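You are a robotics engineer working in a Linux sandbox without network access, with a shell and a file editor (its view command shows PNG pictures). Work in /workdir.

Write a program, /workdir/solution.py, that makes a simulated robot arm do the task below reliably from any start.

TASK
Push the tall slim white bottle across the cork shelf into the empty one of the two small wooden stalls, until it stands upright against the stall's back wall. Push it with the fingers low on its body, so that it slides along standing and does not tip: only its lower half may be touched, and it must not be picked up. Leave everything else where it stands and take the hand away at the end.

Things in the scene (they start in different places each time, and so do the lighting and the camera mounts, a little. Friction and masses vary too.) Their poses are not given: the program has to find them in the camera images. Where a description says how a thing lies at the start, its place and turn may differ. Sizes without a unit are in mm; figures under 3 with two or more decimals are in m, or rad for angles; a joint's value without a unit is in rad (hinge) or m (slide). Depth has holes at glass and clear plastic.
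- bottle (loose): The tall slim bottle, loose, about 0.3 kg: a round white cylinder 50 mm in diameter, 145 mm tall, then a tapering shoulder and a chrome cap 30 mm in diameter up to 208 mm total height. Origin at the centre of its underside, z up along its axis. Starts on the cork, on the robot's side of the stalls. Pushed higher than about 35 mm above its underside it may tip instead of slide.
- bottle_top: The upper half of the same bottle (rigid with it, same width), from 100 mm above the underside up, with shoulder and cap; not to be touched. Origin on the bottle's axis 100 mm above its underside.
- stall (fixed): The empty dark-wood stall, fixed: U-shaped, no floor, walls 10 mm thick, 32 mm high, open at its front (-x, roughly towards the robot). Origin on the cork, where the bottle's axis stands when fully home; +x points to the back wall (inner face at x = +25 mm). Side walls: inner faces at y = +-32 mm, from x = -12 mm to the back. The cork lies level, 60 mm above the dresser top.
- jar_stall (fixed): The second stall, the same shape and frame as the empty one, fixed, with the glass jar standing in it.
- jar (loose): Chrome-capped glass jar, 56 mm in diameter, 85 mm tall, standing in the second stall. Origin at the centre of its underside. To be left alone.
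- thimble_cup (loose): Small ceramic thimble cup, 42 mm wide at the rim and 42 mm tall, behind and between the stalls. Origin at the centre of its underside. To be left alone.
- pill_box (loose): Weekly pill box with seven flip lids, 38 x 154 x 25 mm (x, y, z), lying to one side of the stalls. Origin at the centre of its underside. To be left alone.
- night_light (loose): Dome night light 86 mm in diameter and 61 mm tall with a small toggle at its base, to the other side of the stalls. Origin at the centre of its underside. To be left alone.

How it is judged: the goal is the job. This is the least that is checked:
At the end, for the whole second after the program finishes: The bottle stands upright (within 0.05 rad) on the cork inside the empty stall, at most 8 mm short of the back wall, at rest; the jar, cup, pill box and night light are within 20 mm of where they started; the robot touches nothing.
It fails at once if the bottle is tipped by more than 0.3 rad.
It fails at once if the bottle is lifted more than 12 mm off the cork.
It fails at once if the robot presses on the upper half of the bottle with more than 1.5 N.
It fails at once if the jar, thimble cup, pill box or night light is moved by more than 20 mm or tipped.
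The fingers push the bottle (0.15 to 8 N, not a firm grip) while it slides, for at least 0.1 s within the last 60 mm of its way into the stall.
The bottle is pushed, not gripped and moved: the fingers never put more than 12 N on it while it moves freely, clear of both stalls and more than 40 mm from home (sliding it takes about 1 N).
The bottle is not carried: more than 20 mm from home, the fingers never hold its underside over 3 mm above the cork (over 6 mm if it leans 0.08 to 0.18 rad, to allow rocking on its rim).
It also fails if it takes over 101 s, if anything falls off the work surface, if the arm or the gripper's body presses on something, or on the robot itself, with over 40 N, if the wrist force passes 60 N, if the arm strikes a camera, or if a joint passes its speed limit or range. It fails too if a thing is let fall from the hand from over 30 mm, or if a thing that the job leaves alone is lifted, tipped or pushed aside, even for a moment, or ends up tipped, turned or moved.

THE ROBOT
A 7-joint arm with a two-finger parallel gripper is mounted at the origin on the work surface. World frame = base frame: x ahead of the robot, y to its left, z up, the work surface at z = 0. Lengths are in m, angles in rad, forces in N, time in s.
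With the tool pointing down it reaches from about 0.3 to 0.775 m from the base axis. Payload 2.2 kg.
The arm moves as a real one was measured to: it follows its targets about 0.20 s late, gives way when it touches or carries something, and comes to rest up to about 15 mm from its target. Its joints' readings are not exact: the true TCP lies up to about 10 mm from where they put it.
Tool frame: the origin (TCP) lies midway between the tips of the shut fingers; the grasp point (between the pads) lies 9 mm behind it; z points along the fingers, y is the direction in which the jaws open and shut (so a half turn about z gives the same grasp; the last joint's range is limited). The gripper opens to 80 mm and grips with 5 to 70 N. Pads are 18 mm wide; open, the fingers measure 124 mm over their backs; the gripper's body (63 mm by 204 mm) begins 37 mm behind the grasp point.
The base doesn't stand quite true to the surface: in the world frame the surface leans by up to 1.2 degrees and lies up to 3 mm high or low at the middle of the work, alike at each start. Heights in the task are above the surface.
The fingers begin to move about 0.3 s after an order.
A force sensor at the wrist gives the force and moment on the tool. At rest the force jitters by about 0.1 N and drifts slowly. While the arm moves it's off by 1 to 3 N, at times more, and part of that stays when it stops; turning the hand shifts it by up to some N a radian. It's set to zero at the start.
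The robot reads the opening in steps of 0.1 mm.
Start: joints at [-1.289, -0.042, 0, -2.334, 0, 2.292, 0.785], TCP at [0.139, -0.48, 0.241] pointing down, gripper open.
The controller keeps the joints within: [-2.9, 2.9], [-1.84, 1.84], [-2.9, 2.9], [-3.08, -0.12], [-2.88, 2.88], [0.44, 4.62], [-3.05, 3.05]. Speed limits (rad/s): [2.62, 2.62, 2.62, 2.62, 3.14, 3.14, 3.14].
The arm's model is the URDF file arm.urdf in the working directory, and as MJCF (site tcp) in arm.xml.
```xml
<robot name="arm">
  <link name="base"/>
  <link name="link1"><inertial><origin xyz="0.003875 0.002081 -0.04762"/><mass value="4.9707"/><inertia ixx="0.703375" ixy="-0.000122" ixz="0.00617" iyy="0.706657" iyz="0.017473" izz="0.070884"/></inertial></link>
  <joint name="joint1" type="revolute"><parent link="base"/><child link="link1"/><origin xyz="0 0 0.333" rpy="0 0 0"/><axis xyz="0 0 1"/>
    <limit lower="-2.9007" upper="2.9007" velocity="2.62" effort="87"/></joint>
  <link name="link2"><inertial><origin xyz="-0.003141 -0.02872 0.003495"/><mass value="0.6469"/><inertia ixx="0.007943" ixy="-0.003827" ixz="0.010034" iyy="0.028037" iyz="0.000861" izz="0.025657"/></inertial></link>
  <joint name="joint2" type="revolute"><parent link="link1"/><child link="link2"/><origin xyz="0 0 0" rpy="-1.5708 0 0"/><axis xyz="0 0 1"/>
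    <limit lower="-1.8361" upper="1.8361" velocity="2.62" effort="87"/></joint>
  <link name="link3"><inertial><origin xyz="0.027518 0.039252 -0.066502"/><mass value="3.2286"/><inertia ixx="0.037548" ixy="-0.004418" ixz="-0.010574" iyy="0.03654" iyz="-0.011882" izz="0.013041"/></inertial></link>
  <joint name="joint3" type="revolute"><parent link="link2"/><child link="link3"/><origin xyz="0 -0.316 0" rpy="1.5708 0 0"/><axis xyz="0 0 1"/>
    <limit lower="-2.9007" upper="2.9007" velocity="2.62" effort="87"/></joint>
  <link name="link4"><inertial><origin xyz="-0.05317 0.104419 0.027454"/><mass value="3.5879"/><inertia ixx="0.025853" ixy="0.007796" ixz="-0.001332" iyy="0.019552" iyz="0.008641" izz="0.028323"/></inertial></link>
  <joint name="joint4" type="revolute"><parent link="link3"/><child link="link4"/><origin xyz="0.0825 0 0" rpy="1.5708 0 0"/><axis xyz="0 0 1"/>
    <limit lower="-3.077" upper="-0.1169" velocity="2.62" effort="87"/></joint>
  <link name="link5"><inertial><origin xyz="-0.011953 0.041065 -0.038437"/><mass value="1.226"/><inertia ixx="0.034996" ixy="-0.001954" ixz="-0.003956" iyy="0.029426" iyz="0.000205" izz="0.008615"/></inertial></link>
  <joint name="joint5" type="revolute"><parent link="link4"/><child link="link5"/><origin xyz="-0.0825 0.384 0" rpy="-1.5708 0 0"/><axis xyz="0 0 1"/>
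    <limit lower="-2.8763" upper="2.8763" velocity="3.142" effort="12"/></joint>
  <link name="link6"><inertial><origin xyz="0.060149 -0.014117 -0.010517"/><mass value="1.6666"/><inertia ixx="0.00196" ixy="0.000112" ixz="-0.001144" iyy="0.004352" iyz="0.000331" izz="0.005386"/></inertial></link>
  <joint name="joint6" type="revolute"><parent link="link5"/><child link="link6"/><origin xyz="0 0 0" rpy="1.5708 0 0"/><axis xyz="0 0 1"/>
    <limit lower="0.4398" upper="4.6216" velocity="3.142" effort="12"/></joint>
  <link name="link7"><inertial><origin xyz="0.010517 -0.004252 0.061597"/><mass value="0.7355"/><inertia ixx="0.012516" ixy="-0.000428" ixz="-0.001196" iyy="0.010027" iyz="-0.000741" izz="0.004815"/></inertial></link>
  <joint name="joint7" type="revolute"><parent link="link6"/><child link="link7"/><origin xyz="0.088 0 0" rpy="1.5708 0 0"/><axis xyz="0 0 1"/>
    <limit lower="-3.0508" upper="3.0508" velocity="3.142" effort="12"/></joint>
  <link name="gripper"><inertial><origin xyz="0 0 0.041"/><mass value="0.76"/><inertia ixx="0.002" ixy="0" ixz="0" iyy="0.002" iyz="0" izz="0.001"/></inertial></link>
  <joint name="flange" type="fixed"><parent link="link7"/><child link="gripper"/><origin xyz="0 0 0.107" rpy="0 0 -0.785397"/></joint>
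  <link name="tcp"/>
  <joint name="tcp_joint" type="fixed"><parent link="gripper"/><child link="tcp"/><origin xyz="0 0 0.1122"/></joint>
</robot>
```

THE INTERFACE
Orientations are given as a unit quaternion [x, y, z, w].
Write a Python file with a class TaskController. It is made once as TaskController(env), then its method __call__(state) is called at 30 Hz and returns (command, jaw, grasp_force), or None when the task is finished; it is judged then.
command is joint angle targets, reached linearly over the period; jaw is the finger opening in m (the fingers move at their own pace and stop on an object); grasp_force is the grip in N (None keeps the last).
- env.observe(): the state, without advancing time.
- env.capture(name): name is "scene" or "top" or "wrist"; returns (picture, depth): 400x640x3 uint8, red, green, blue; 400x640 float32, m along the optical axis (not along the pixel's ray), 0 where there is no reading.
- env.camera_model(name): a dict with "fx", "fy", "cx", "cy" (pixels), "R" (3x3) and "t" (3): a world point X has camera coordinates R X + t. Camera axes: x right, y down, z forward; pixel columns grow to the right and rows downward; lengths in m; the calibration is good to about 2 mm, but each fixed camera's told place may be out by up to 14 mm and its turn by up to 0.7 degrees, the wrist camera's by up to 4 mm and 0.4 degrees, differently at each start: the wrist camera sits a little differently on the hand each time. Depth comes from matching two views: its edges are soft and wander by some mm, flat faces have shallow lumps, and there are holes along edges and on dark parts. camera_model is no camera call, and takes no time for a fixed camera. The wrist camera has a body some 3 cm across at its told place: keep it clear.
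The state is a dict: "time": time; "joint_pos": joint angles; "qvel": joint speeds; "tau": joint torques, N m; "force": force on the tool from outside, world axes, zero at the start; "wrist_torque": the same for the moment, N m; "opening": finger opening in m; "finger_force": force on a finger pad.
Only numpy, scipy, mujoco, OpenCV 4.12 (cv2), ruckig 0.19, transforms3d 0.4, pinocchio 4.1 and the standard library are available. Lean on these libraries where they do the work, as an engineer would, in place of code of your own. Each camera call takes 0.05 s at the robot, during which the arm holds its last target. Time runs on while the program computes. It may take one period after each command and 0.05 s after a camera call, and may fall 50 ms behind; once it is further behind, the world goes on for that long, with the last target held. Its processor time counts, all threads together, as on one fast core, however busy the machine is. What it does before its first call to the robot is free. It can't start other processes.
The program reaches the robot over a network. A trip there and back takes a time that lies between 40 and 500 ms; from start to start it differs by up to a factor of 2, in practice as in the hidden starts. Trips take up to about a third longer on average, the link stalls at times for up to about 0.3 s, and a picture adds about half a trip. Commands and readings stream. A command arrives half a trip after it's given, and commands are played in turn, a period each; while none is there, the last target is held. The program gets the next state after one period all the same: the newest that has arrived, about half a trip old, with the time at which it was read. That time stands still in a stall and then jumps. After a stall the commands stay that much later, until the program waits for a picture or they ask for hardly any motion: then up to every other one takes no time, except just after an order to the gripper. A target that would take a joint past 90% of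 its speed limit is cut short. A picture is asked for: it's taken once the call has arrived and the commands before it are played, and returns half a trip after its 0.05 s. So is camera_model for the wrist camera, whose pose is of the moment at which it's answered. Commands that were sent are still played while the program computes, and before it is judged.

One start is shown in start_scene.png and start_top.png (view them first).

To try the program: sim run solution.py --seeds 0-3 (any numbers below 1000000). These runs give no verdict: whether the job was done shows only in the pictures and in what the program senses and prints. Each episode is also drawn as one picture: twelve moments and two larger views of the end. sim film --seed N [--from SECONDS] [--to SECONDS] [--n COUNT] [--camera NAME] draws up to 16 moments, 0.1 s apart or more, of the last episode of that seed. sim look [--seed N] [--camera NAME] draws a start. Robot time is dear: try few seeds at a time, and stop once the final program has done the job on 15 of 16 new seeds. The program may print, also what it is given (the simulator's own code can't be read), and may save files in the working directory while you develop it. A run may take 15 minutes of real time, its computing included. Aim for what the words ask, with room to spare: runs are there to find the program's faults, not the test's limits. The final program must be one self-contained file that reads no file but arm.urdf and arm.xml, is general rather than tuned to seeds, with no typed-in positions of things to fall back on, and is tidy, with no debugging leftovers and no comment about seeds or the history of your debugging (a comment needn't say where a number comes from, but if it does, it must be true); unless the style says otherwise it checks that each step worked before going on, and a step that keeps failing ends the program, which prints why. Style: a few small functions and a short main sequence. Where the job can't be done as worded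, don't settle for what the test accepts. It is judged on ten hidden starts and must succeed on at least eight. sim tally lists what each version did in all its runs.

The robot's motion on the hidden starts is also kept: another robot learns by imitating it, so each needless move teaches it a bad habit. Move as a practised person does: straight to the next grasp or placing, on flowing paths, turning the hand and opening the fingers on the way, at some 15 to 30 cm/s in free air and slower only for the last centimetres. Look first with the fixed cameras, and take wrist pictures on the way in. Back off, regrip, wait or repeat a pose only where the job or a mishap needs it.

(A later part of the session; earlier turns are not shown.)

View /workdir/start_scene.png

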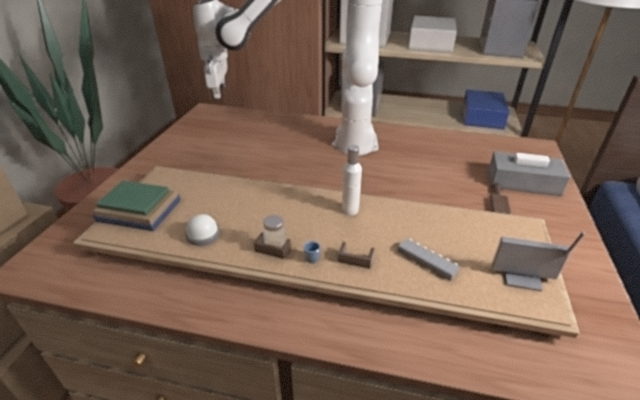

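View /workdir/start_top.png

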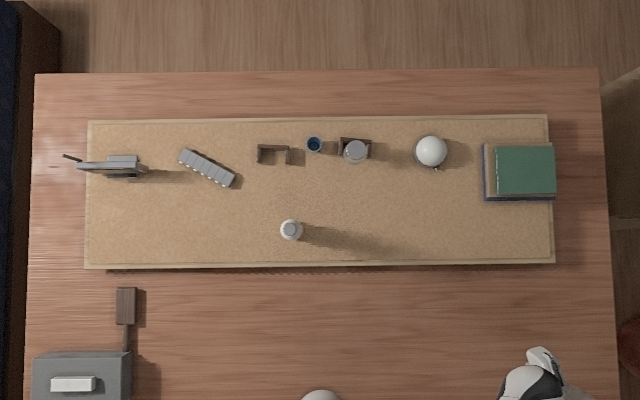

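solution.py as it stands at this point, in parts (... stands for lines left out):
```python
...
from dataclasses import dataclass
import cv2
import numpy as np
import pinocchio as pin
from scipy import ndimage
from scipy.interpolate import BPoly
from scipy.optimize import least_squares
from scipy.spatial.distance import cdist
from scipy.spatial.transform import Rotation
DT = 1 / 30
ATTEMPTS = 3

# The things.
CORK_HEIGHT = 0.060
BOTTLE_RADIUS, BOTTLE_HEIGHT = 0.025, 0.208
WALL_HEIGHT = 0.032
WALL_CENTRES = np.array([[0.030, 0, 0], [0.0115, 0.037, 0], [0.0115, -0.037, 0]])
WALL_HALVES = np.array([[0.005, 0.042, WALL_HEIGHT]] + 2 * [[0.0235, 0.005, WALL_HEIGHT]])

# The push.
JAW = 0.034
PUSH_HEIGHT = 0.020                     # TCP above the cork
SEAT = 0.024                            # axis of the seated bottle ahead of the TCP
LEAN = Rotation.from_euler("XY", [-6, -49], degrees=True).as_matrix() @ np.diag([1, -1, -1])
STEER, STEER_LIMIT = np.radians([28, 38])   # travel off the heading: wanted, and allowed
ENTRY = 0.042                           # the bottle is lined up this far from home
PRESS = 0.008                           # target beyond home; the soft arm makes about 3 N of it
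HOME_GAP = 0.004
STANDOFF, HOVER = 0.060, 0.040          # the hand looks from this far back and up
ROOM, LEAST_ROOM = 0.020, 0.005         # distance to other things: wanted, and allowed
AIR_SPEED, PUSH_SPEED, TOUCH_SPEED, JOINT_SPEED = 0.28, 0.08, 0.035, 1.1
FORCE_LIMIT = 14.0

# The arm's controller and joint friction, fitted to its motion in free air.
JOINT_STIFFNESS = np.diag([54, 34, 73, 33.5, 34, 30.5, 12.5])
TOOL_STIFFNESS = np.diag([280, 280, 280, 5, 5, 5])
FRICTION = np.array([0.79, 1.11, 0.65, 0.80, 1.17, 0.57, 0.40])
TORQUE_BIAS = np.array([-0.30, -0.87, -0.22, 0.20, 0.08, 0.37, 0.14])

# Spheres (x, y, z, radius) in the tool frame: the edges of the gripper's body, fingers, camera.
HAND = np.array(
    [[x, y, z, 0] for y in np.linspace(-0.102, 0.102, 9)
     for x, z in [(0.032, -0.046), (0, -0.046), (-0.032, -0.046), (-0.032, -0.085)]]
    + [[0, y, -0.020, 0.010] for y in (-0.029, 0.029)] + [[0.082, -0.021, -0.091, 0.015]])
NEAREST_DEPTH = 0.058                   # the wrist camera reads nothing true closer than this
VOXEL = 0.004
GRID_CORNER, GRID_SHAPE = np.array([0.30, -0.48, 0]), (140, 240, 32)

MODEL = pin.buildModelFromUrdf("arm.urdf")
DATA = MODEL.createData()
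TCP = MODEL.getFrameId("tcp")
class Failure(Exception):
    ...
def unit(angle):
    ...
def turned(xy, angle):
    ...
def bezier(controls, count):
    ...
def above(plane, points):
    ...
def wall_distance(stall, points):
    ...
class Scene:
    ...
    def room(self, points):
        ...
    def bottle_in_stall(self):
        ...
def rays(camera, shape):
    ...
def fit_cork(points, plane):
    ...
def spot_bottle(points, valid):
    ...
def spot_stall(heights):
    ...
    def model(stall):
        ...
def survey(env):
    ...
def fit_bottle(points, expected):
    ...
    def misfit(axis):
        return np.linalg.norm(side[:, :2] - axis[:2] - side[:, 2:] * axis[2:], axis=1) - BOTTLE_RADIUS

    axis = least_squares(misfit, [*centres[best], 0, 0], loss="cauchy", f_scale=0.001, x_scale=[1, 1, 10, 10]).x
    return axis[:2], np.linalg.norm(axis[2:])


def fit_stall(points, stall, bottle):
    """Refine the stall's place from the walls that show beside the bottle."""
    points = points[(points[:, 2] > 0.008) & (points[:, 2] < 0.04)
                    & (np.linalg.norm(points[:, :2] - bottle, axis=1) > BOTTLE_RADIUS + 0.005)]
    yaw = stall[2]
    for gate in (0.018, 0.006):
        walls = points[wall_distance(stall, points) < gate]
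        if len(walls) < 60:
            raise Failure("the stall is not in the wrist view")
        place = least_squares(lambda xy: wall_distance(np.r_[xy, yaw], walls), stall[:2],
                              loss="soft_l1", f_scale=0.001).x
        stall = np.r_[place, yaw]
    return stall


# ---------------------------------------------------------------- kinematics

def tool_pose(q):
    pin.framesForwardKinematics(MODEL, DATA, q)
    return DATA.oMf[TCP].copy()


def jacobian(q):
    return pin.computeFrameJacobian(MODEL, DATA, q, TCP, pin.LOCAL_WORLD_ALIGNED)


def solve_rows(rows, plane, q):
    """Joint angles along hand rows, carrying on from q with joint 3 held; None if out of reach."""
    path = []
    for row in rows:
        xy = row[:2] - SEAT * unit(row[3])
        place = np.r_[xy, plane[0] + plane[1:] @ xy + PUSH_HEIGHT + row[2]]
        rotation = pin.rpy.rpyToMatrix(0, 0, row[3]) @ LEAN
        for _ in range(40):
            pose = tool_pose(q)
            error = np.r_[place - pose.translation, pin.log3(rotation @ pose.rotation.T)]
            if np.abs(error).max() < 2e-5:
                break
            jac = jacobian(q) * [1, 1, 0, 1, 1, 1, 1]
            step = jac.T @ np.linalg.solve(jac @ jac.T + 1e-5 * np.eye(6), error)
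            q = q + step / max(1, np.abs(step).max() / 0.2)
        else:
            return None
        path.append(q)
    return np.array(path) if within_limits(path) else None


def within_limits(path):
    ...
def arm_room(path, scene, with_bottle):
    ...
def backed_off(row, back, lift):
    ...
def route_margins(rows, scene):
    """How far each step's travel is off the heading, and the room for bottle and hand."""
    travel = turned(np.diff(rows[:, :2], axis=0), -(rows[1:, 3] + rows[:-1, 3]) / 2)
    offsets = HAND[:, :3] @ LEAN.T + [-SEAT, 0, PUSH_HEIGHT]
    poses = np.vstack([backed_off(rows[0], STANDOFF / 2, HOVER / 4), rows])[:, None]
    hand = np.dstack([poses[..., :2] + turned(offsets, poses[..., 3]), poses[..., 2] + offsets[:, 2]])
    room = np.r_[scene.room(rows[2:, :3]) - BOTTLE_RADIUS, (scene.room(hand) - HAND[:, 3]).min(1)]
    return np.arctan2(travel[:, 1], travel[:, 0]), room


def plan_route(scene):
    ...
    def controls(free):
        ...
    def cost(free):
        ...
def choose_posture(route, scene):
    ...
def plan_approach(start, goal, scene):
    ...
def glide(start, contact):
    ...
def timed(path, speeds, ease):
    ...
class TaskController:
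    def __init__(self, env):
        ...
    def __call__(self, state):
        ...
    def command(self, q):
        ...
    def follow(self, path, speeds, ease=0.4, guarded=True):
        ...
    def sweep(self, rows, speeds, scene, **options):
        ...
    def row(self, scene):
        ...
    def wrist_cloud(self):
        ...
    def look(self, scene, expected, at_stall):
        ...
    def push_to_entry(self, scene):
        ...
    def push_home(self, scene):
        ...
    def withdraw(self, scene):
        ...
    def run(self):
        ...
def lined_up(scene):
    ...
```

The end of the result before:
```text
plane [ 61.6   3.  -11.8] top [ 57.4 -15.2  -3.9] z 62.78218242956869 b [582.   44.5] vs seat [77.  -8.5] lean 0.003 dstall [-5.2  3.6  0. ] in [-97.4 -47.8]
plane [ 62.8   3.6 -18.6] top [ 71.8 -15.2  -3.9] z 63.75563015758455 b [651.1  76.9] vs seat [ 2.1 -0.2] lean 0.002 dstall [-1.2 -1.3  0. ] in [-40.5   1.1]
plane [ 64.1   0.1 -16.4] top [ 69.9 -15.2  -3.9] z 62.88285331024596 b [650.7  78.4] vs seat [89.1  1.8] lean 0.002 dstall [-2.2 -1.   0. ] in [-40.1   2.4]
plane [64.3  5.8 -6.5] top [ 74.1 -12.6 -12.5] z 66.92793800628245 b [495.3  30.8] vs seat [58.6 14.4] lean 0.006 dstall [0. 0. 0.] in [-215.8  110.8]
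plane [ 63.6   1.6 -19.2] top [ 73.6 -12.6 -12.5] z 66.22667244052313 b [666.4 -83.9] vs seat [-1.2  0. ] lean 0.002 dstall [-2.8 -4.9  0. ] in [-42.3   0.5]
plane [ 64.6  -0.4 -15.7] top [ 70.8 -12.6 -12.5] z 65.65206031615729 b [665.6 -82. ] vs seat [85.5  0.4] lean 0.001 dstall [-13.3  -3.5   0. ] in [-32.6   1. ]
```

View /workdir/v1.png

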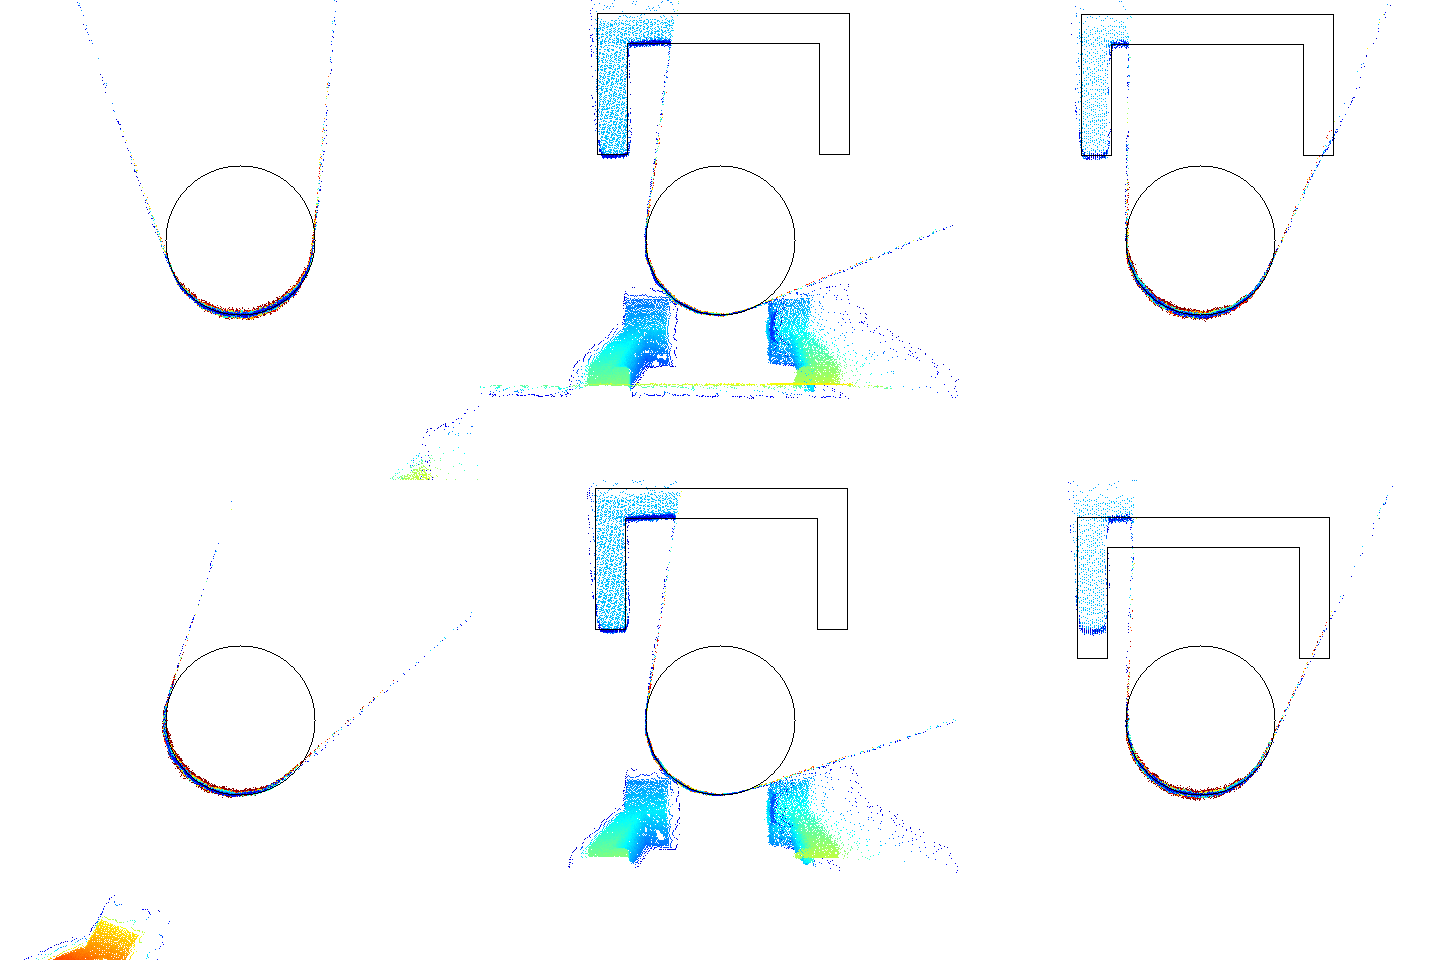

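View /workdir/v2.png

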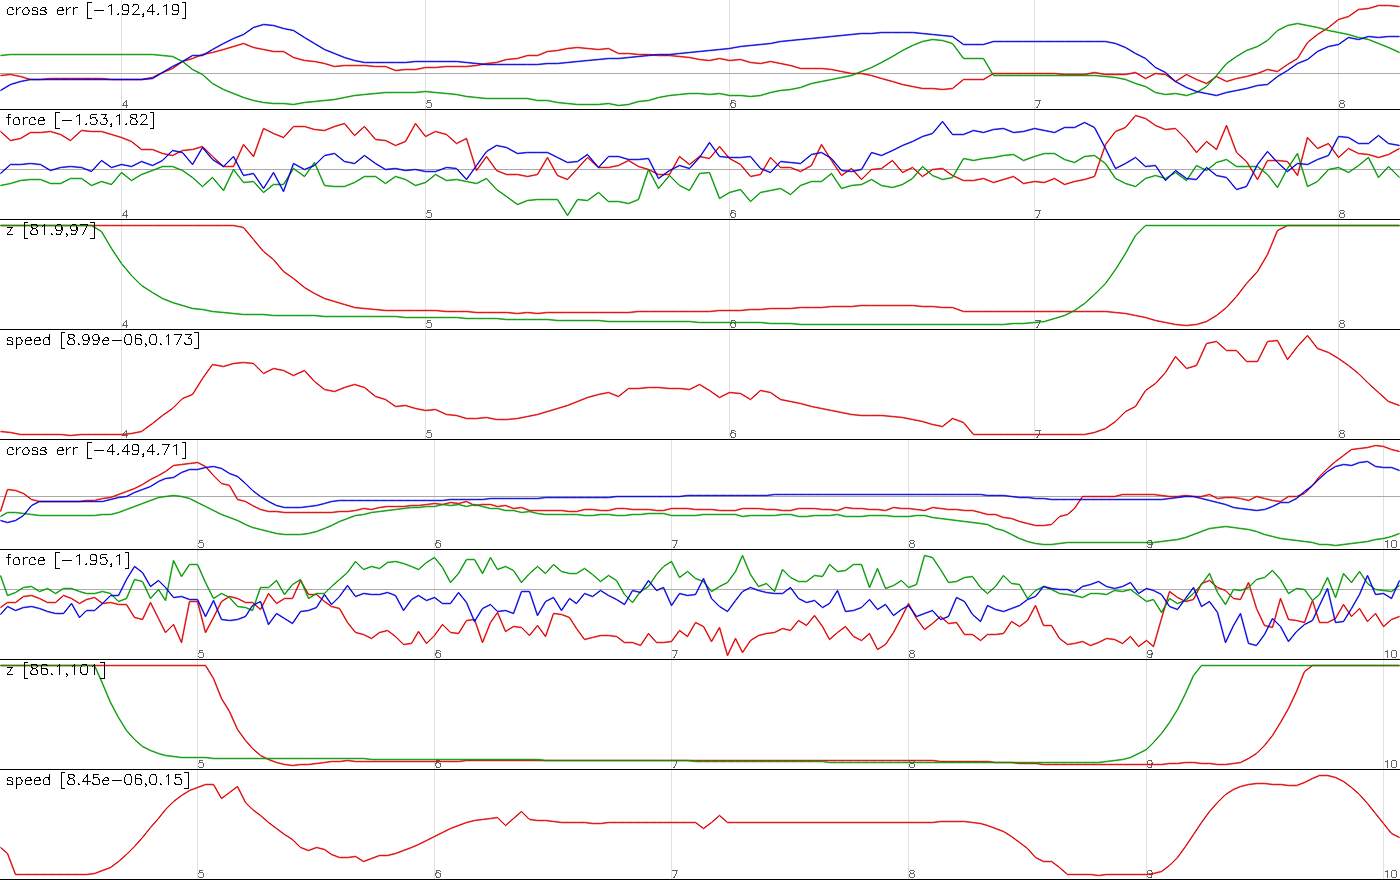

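```bash
cd /workdir; cat > synth.py <<'E'
import os;os.environ['OMP_NUM_THREADS']='1'
import numpy as np,cv2,sys,collections,pickle
from scipy import ndimage
import solution as S, off
from multiprocessing import Pool
XY=S.GRID_CORNER[:2]+S.VOXEL*np.moveaxis(np.indices(S.GRID_SHAPE[:2]),0,-1)
def stallh(s): return .032*(S.wall_distance(s,np.c_[XY.reshape(-1,2),np.zeros(XY.size//2)])<.002).reshape(XY.shape[:2])
def rad(c): return np.linalg.norm(XY-c,axis=2)
def make(seed):
    r=np.random.default_rng(seed);U=r.uniform
    while 1:
        sg=r.choice([-1,1]);s2=r.choice([-1,1])
        st=np.array([U(.62,.72),sg*U(.02,.17),U(-.27,.27)]);js=np.array([U(.62,.72),-sg*U(.02,.17),U(-.27,.27)])
        b=np.array([U(.47,.6),U(-.1,.1)]);cup=np.array([U(.68,.78),U(-.06,.06)]);li=np.array([U(.58,.72),s2*U(.22,.38)]);pb=np.array([U(.59,.72),-s2*U(.22,.38)])
        l=S.turned(XY-pb,U(-.5,.5))
        parts=[stallh(st),np.maximum(stallh(js),.085*(rad(js[:2])<.030)),.042*(rad(cup)<.023),(rad(li)<.045)*(.018+np.sqrt(np.maximum(.045**2-rad(li)**2,0))),.025*((abs(l[...,0])<.021)&(abs(l[...,1])<.079)),.2*(rad(b)<.035)]
        if sum(ndimage.binary_dilation(p>0,iterations=2).astype(int) for p in parts).max()>1 or S.turned(b-st[:2],-st[2])[0]>-.055: continue
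        h=np.max(parts[:-1],0);solid=(h[...,None]>0)&(h[...,None]>=S.VOXEL*np.arange(S.GRID_SHAPE[2]))
        return S.Scene(np.array([.064,0,0]),b,st,ndimage.distance_transform_edt(~solid,sampling=S.VOXEL),S.GRID_CORNER.copy())
def one(seed):
    import time
    sc=make(seed);route=None;info=None;t=time.process_time()
    try:
        route=S.plan_route(sc);st,room=S.route_margins(route,sc);q=S.choose_posture(route,sc);ap=S.plan_approach(off.q0,q,sc);m='ok'
        P=S.solve_rows(route,sc.plane,q);pl=np.array([S.tool_pose(x).translation for x in ap])
        info=(np.degrees(abs(st).max()),room.min()*1000,len(S.timed(ap,.28,.7))/30,len(S.timed(P,.08,.4))/30,np.linalg.norm(np.diff(pl,axis=0),axis=1).sum()/np.linalg.norm(pl[0]-pl[-1]),time.process_time()-t)
    except S.Failure as e:m=str(e)[:40]
    im=off.draw(sc,route)[20:,60:420].copy();cv2.putText(im,f'{seed} {m}',(3,250),0,.45,(0,0,255))
    return m,info,im
if __name__=='__main__':
    R=Pool(4).map(one,range(int(sys.argv[1])));print(collections.Counter(r[0] for r in R))
    print('steer room Tapp Tpush detour cpu\n',np.percentile([r[1] for r in R if r[1]],[0,5,25,50,75,95,100],axis=0))
    bad=[r[2] for r in R if r[0]!='ok'][:20];bad+=[r[2] for r in sorted([r for r in R if r[1]],key=lambda r:r[1][1])][:20-len(bad)]
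    cv2.imwrite('v1.png',np.vstack([np.hstack(bad[i*4:i*4+4]) for i in range(5)]))
E
python - <<'E'
s=open('solution.py').read()
a=s.index('def fit_stall');b=s.index('# ---------------------------------------------------------------- kinem')
s=s[:a]+'''def fit_stall(points, stall, bottle):
    """Refine the stall's place from the walls that show beside the bottle."""
    walls = points[(points[:, 2] > 0.008) & (points[:, 2] < 0.04)
                   & (np.linalg.norm(points[:, :2] - bottle, axis=1) > BOTTLE_RADIUS + 0.005)]
    walls = walls[wall_distance(stall, walls) < 0.018]
    walls = walls[::len(walls) // 400 + 1]

    def misfit(shift):
        return wall_distance(stall + [*shift, 0], walls)

    shifts = 0.003 * (np.indices((11, 11)).reshape(2, -1).T - 5)
    guess = min(shifts, key=lambda shift: np.minimum(np.abs(misfit(shift)), 0.004).sum())
    if np.sum(np.abs(misfit(guess)) < 0.003) < 60:
        raise Failure("the stall is not in the wrist view")
    return stall + [*least_squares(misfit, guess, loss="cauchy", f_scale=0.001, x_scale=0.01).x, 0]


'''+s[b:]
s=s.replace("[(0.032, -0.046), (0, -0.046), (-0.032, -0.046), (-0.032, -0.085)]","[(0.024, -0.046), (0, -0.046), (-0.024, -0.046), (-0.032, -0.085)]")
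s=s.replace("poses = np.vstack([backed_off(rows[0], STANDOFF / 2, HOVER / 4), rows])[:, None]","poses = np.vstack([backed_off(rows[0], STANDOFF / 2, HOVER / 8), rows,\n                       backed_off(rows[-1], -ENTRY / 2, 0), backed_off(rows[-1], -ENTRY, 0)])[:, None]")
s=s.replace("(scene.room(hand) - HAND[:, 3]).min(1)]","scene.room(hand).min(1)]").replace("offsets = HAND[:, :3] @ LEAN.T","offsets = HAND[HAND[:, 3] == 0, :3] @ LEAN.T")
open('solution.py','w').write(s)
E
python rep.py data/run_* | cut -c100-; python synth.py 300
```

View /workdir/v1.png

```text
 -8.5] lean 0.003 dstall [-5.2  3.6  0. ] in [-97.4 -47.8]
 -0.2] lean 0.002 dstall [-1.2 -1.3  0. ] in [-40.4   1.2]
  1.8] lean 0.002 dstall [-2.1 -0.6  0. ] in [-40.1   2. ]
.4] lean 0.006 dstall [0. 0. 0.] in [-215.8  110.8]
  0. ] lean 0.002 dstall [-2.8 -5.   0. ] in [-42.3   0.6]
  0.4] lean 0.001 dstall [-4.1 -3.2  0. ] in [-41.8   0.8]
Counter({'ok': 158, 'there is no clear way for the hand to ge': 80, 'there is no way to the stall that keeps ': 59, 'the arm cannot follow the push without t': 3})
steer room Tapp Tpush detour cpu
 [[ 0.452  5.708  2.733  0.7    1.041  0.023]
 [ 4.228 10.29   2.8    1.4    1.058  0.025]
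 [18.106 17.21   3.033  1.908  1.139  0.029]
 [27.965 17.821  3.183  2.467  1.187  0.033]
 [28.07  18.437  3.367  3.067  1.311  0.038]
 [28.359 19.37   3.833  3.933  1.569  0.055]
 [31.466 20.106  4.1    4.567  1.812  0.173]]
```

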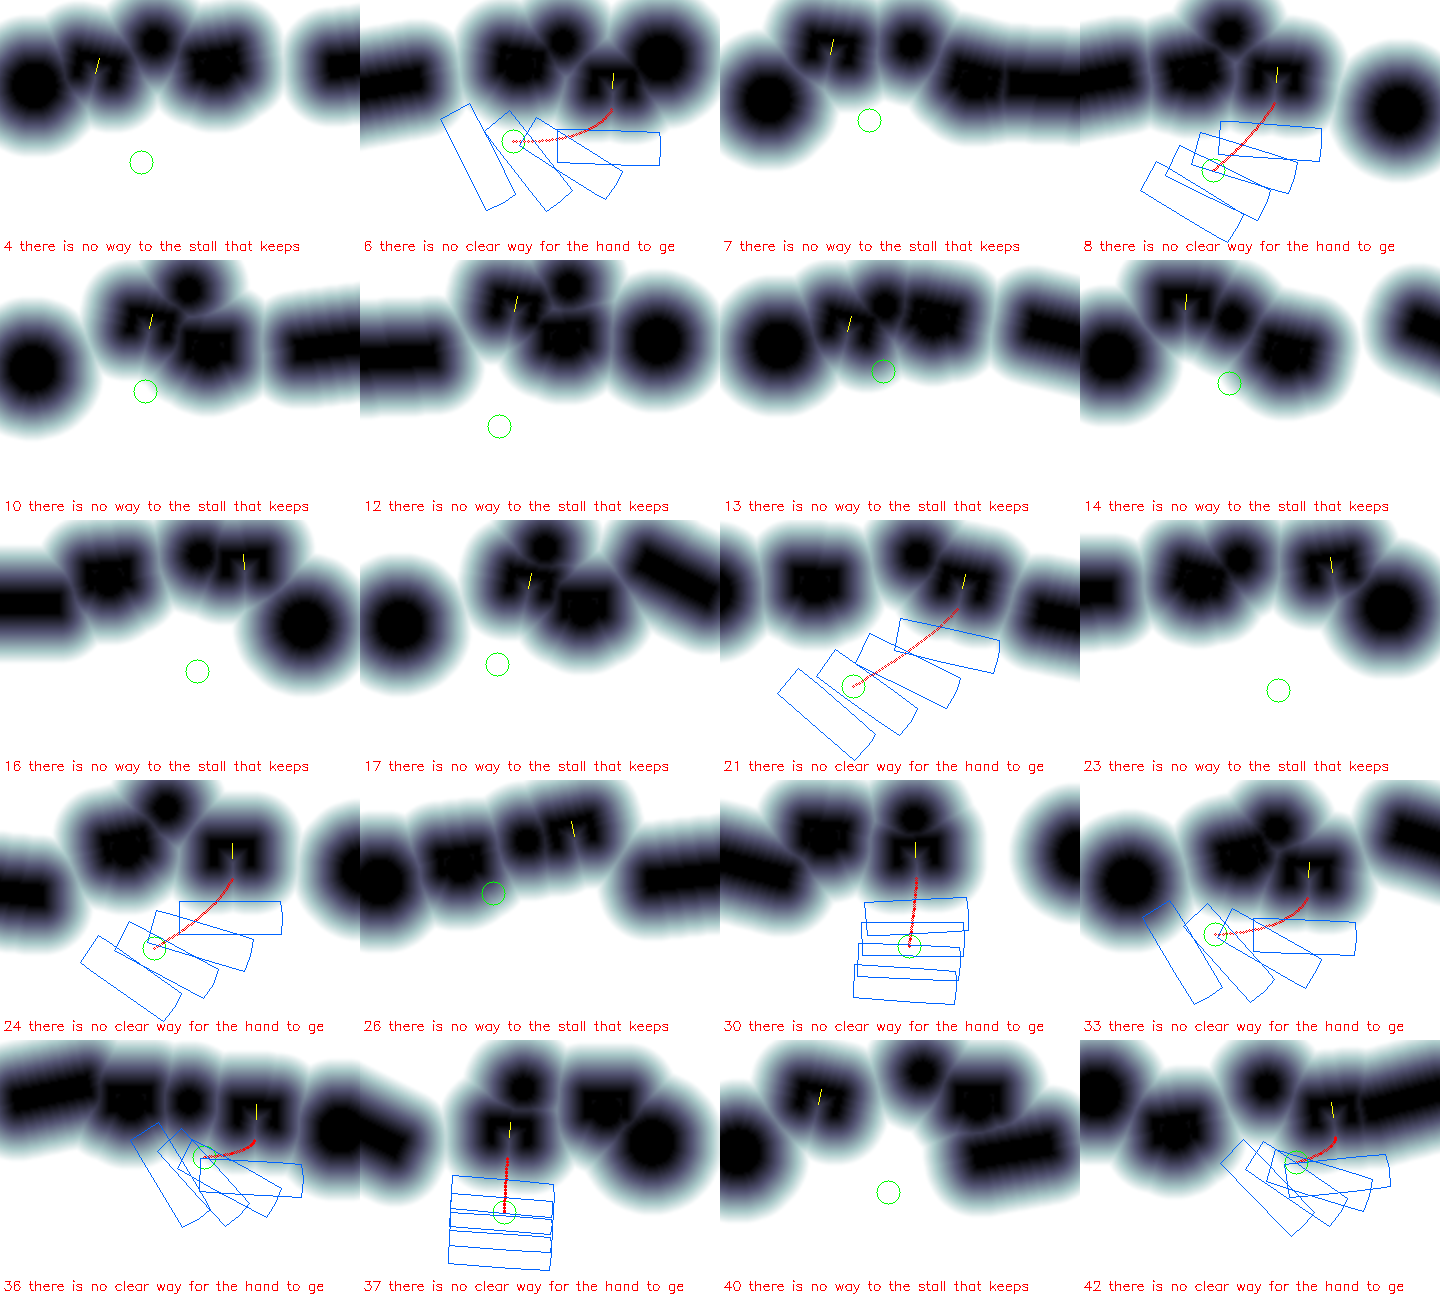

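```bash
cd /workdir; python - <<'E'
s=open('solution.py').read()
a=s.index('def solve_rows');b=s.index('def timed')
s=s[:a]+'''def bottle_depth(jaw):
    """How far ahead of the fingertips' corners the axis of a seated bottle stands."""
    return np.sqrt(BOTTLE_RADIUS ** 2 - jaw ** 2 / 4)


def seat(jaw):
    return TIP_CORNER + bottle_depth(jaw)


def solve_rows(rows, jaw, plane, q):
    """Joint angles along hand rows, carrying on from q with joint 3 held; None if out of reach."""
    path = []
    for row in rows:
        xy = row[:2] - seat(jaw) * unit(row[3])
        place = np.r_[xy, plane[0] + plane[1:] @ xy + PUSH_HEIGHT + row[2]]
        rotation = pin.rpy.rpyToMatrix(0, 0, row[3]) @ LEAN
        for _ in range(40):
            pose = tool_pose(q)
            error = np.r_[place - pose.translation, pin.log3(rotation @ pose.rotation.T)]
            if np.abs(error).max() < 2e-5:
                break
            jac = jacobian(q) * [1, 1, 0, 1, 1, 1, 1]
            step = jac.T @ np.linalg.solve(jac @ jac.T + 1e-5 * np.eye(6), error)
            q = q + step / max(1, np.abs(step).max() / 0.2)
        else:
            return None
        path.append(q)
    return np.array(path) if joint_room(np.array(path)).min() > 0.06 else None


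def joint_room(path):
    return np.minimum(path - MODEL.lowerPositionLimit, MODEL.upperPositionLimit - path)


def arm_spheres(path):
    """The centres of the hand's and the wrist's spheres along a joint path."""
    centres = []
    for q in path:
        pose, wrist = tool_pose(q), DATA.oMi[5]
        centres.append(np.vstack([HAND[:, :3] @ pose.rotation.T + pose.translation,
                                  WRIST[:, :3] @ wrist.rotation.T + wrist.translation]))
    return np.array(centres)


def arm_room(centres, scene, bottle=None):
    """Each sphere's distance from the cork, the things, the arm's base and, if given, the bottle."""
    points = above(scene.plane, centres)
    room = np.min([scene.room(points), points[..., 2],
                   np.linalg.norm(centres[..., :2], axis=2) - BASE_RADIUS], axis=0)
    if bottle is not None:
        aside = np.linalg.norm(points[..., :2] - bottle, axis=2) - BOTTLE_RADIUS
        room = np.minimum(room, np.maximum(aside, points[..., 2] - BOTTLE_HEIGHT) - BOTTLE_BERTH)
    return room - np.r_[HAND[:, 3], WRIST[:, 3]]


# ---------------------------------------------------------------- planning

def backed_off(row, back, lift=0.0):
    return row + np.r_[-back * unit(row[3]), lift, 0]


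def route_margins(rows, jaw, scene):
    """For a route and the push home after it: the angles between travel and heading, how far they
    lie inside what the fork can steer, the room around bottle and hand, and the room at the fingertips."""
    home = np.r_[scene.stall[:2], 0, rows[-1, 3]]
    pushed = np.vstack([rows, (rows[-1] + home) / 2, home])
    travel = turned(np.diff(pushed[:, :2], axis=0), -(pushed[1:, 3] + pushed[:-1, 3]) / 2)
    steer = np.arctan2(travel[:, 1], travel[:, 0])

    body = HAND[HAND[:, 3] == 0, :3] @ LEAN.T + [-seat(jaw), 0, PUSH_HEIGHT]
    poses = np.vstack([backed_off(rows[0], STANDOFF, HOVER), backed_off(rows[0], STANDOFF / 2), pushed])[:, None]
    hand = np.dstack([poses[..., :2] + turned(body, poses[..., 3]), poses[..., 2] + body[:, 2]])
    room = np.r_[scene.room(rows[2:, :3]) - BOTTLE_RADIUS, scene.room(hand).min(1)]

    skew = home[3] - scene.stall[2]
    tip_room = bottle_depth(jaw) * np.cos(skew) - (jaw / 2 + TIP_WIDTH) * abs(np.sin(skew)) - WALL_FRONT
    return steer, np.arcsin(jaw / 2 / BOTTLE_RADIUS) - np.abs(steer), room, tip_room


def plan_route(scene):
    """Rows that steer the bottle from where it stands to the stall's entry, and the jaw opening for it."""
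    yaw = scene.stall[2]
    entry = scene.stall[:2] - ENTRY * unit(yaw)

    def route(free):
        return np.c_[np.vstack([scene.bottle, free[:6].reshape(3, 2), entry]), np.zeros(5), free[6:11]]

    def cost(free):
        steer, hold, room, tip_room = route_margins(bezier(route(free), 25), free[11], scene)
        steps = np.diff(route(free), axis=0)
        return np.r_[10 * steps[:, :2].ravel(), 1.5 * steps[:, 3], 0.2 * steer, 4 * (free[10] - yaw),
                     60 * (free[11] - JAW), 2.5 * np.maximum(HOLD - hold, 0), 15 * np.maximum(HOLD / 2 - hold, 0),
                     40 * np.maximum(ROOM - room, 0), 200 * np.maximum(ROOM / 2 - room, 0),
                     1000 * max(0.004 - tip_room, 0)]

    chord = entry - scene.bottle
    bounds = np.array([[-np.inf, np.inf]] * 11 + [[0.024, 0.040]]).T
    solutions = []
    for bow in (0.0, 0.04, 0.10):
        xy = scene.bottle + np.outer([0.3, 0.6, 0.9], chord) - np.outer([bow, bow, bow + 0.01], unit(yaw))
        headings = yaw + (np.arctan2(chord[1], chord[0]) - yaw) * np.array([0.6, 0.6, 0.6, 0.4, 0])
        solutions.append(least_squares(cost, np.r_[xy.ravel(), headings, JAW], bounds=bounds,
                                       x_scale=[0.1] * 6 + [1] * 5 + [0.02], ftol=1e-3, max_nfev=50))
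    for solution in sorted(solutions, key=lambda found: found.cost):
        rows, jaw = bezier(route(solution.x), 40), solution.x[11]
        _, hold, room, tip_room = route_margins(rows, jaw, scene)
        if hold.min() > HOLD / 4 and room.min() > LEAST_ROOM and tip_room > 0:
            return rows, jaw
    raise Failure("there is no way to the stall that keeps the bottle and the hand clear of the other things")


def choose_posture(route, jaw, scene):
    """Joint angles at the standoff from which the whole push takes the least joint motion."""
    home = np.r_[scene.stall[:2], 0, route[-1, 3]]
    rows = np.vstack([backed_off(route[0], STANDOFF, HOVER), route[::3], backed_off(home, -PRESS)])
    lead_in = np.linspace([0.55, 0, 0, 0], rows[0], 3, endpoint=False)
    options = []
    for elbow in (-0.6, -0.3, 0.0, 0.3, 0.6):
        guess = np.array([-0.8 * elbow, 0.7, elbow, -2.4, 0, 4.0, 0.785])
        path = solve_rows(np.vstack([lead_in, rows]), jaw, scene.plane, guess)
        if path is not None and arm_room(arm_spheres(path[3:]), scene).min() > LEAST_ROOM / 2:
            effort = np.linalg.norm(np.diff(path[3:], axis=0), axis=1).sum() + 0.3 * abs(elbow)
            options.append((effort, path[3]))
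    if not options:
        raise Failure("the arm cannot follow the push without touching something")
    return min(options, key=lambda option: option[0])[1]


def plan_approach(start, goal, scene):
    """A short, smooth joint path to the standoff that keeps clear of everything."""
    straight = np.linspace(start, goal, 4)
    at_ends = arm_room(arm_spheres([start, goal]), scene, scene.bottle).min(0)
    wanted = np.minimum(at_ends, 1.5 * ROOM)

    def path(bend, count):
        return bezier(straight + np.pad(bend.reshape(2, 7), ((1, 1), (0, 0))), count)

    def cost(bend):
        joints = path(bend, 24)
        centres = arm_spheres(joints)
        squeeze = np.maximum(wanted - arm_room(centres, scene, scene.bottle), 0).max(1)
        return np.r_[0.5 * bend, 20 * np.diff(centres[:, FINGER], axis=0).ravel(), 150 * squeeze,
                     30 * np.maximum(0.08 - joint_room(joints).min(1), 0)]

    inverse = np.linalg.pinv(jacobian(goal))[:, :3]
    for away in ([-0.08, 0, 0.05], [-0.2, 0, 0.1], [-0.05, 0, 0.4]):
        bend = least_squares(cost, np.r_[np.zeros(7), inverse @ away], ftol=1e-2, max_nfev=20).x
        joints = path(bend, 60)
        room = arm_room(arm_spheres(joints), scene, scene.bottle)
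        if np.all(room > 0.6 * wanted - 0.001) and joint_room(joints).min() > 0.05:
            return joints
    raise Failure("there is no clear way for the hand to get behind the bottle")


def glide(start, contact):
    """Rows from the standoff down to the bottle, level for the last stretch."""
    gap = np.linalg.norm(contact[:2] - start[:2])
    return bezier([start, *[backed_off(contact, share * gap) for share in (0.7, 0.5, 0.25, 0)]], 20)


'''+s[b:]
a=s.index('# The push.');b=s.index("# The arm's controller")
s=s[:a]+'''WALL_FRONT = 0.012                      # the side walls end this far in front of home

# The push.
JAW = 0.036                             # preferred opening; the planner may vary it
PUSH_HEIGHT = 0.020                     # TCP above the cork
LEAN = Rotation.from_euler("XY", [-6, -49], degrees=True).as_matrix() @ np.diag([1, -1, -1])
HOLD = np.radians(18)                   # wanted margin to the steepest steering the fork can do
ENTRY = 0.042                           # the bottle is lined up this far from home
PRESS = 0.008                           # target beyond home; the soft arm makes about 3 N of it
HOME_GAP = 0.004
STANDOFF, HOVER = 0.060, 0.040          # the hand looks from this far back and up
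ROOM, LEAST_ROOM = 0.020, 0.005         # distance to other things: wanted, and allowed
BOTTLE_BERTH = 0.010                    # extra distance to the bottle in free air
AIR_SPEED, PUSH_SPEED, TOUCH_SPEED, JOINT_SPEED = 0.30, 0.08, 0.035, 1.2
FORCE_LIMIT = 14.0

'''+s[b:]
s=s.replace("WALL_HEIGHT]])\n\nWALL_FRONT","WALL_HEIGHT]])\nWALL_FRONT")
s=s.replace("NEAREST_DEPTH = ","""FINGER = -2                             # index of a finger's sphere
WRIST = np.array([[0, 0, 0, 0.060], [0, 0.085, 0, 0.050]])      # spheres in the frame of link 5
BASE_RADIUS = 0.075
TIP_CORNER, TIP_WIDTH = 0.006, 0.015    # a fingertip's corner ahead of the TCP; its width along the jaw
NEAREST_DEPTH = """,1).replace("FINGER = -2 ","FINGER = len(HAND) - 2").replace("len(HAND) - 2                            #","len(HAND) - 2                  #")
open('solution.py','w').write(s)
s=open('synth.py').read()
s=s.replace("route=S.plan_route(sc);st,room=S.route_margins(route,sc);q=S.choose_posture(route,sc)","route,jaw=S.plan_route(sc);_,st,room,_=S.route_margins(route,jaw,sc);q=S.choose_posture(route,jaw,sc)").replace("solve_rows(route,","solve_rows(route,jaw,").replace("np.degrees(abs(st).max())","np.degrees(st.min())").replace("time.process_time()-t)","time.process_time()-t,jaw*1000)").replace(".28",".3")
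open('synth.py','w').write(s)
s=open('off.py').read()
s=s.replace("route=S.plan_route(sc)","route,jaw=S.plan_route(sc)").replace("st,room=S.route_margins(route,sc)","_,st,room,_=S.route_margins(route,jaw,sc)").replace("posture(route,","posture(route,jaw,").replace("abs(st).max()","st.min()").replace("S.SEAT","0.023").replace(",q,'T'",",q,'jaw %.3f'%jaw,'T'")
open('off.py','w').write(s)
E
OMP_NUM_THREADS=1 python off.py; python synth.py 300
```

View /workdir/v1.png

```text
[ 0.074 -0.013 -0.003] [ 0.579 -0.063] [ 0.682  0.11  -0.213] 0.22214020199999995
  FAIL there is no way to the stall that keeps the bottle and the hand clear of the other things
[ 0.071 -0.006 -0.003] [0.577 0.045] [ 0.687  0.151 -0.185] 0.15795782000000003
  steer 18 room 0.012 h0 50 [ 0.12   0.701 -0.6   -2.231 -1.349  4.262  1.128] jaw 0.034 T 2.966666666666667 [0.104 0.012 0.037]
[ 0.059 -0.014  0.006] [0.54  0.077] [ 0.617 -0.086  0.16 ] 0.14353302
  steer 9 room 0.009 h0 -38 [ 0.142  0.775  0.6   -2.172  1.499  4.365  0.254] jaw 0.039 T 3.3666666666666667 [0.123 0.011 0.099]
[ 0.074 -0.013 -0.013] [0.49 0.02] [ 0.707 -0.091 -0.001] 0.13389795299999996
  steer 18 room 0.019 h0 -18 [ 0.552  0.382  0.    -2.862  0.888  4.064  0.752] jaw 0.036 T 3.0 [0.094 0.01  0.049]
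[ 0.058 -0.016 -0.004] [0.563 0.046] [ 0.673  0.071 -0.184] 0.14831774400000008
  steer 20 room 0.020 h0 11 [ 0.039  0.472  0.    -2.774 -0.051  4.107  0.64 ] jaw 0.036 T 3.0 [0.129 0.009 0.034]
[ 0.058 -0.011 -0.005] [0.515 0.038] [ 0.677 -0.111 -0.044] 0.150717765
  steer 18 room 0.016 h0 -35 [ 0.068  0.676  0.6   -2.422  1.37   4.318  0.388] jaw 0.035 T 3.1333333333333333 [0.106 0.01  0.078]
Counter({'ok': 259, 'there is no way to the stall that keeps ': 37, 'the arm cannot follow the push without t': 4})
steer room Tapp Tpush detour cpu
 [[ 7.962  5.067  2.3    0.7    1.005  0.113 24.   ]
 [14.964  9.873  2.433  1.433  1.007  0.136 34.522]
 [17.526 16.966  2.567  2.033  1.01   0.154 36.   ]
 [17.813 17.717  2.767  2.6    1.015  0.171 36.516]
 [22.719 18.355  2.967  3.167  1.027  0.2   37.24 ]
 [39.671 19.263  3.567  3.803  1.089  0.258 38.545]
 [45.565 20.106  4.833  4.533  1.753  0.328 39.895]]
```

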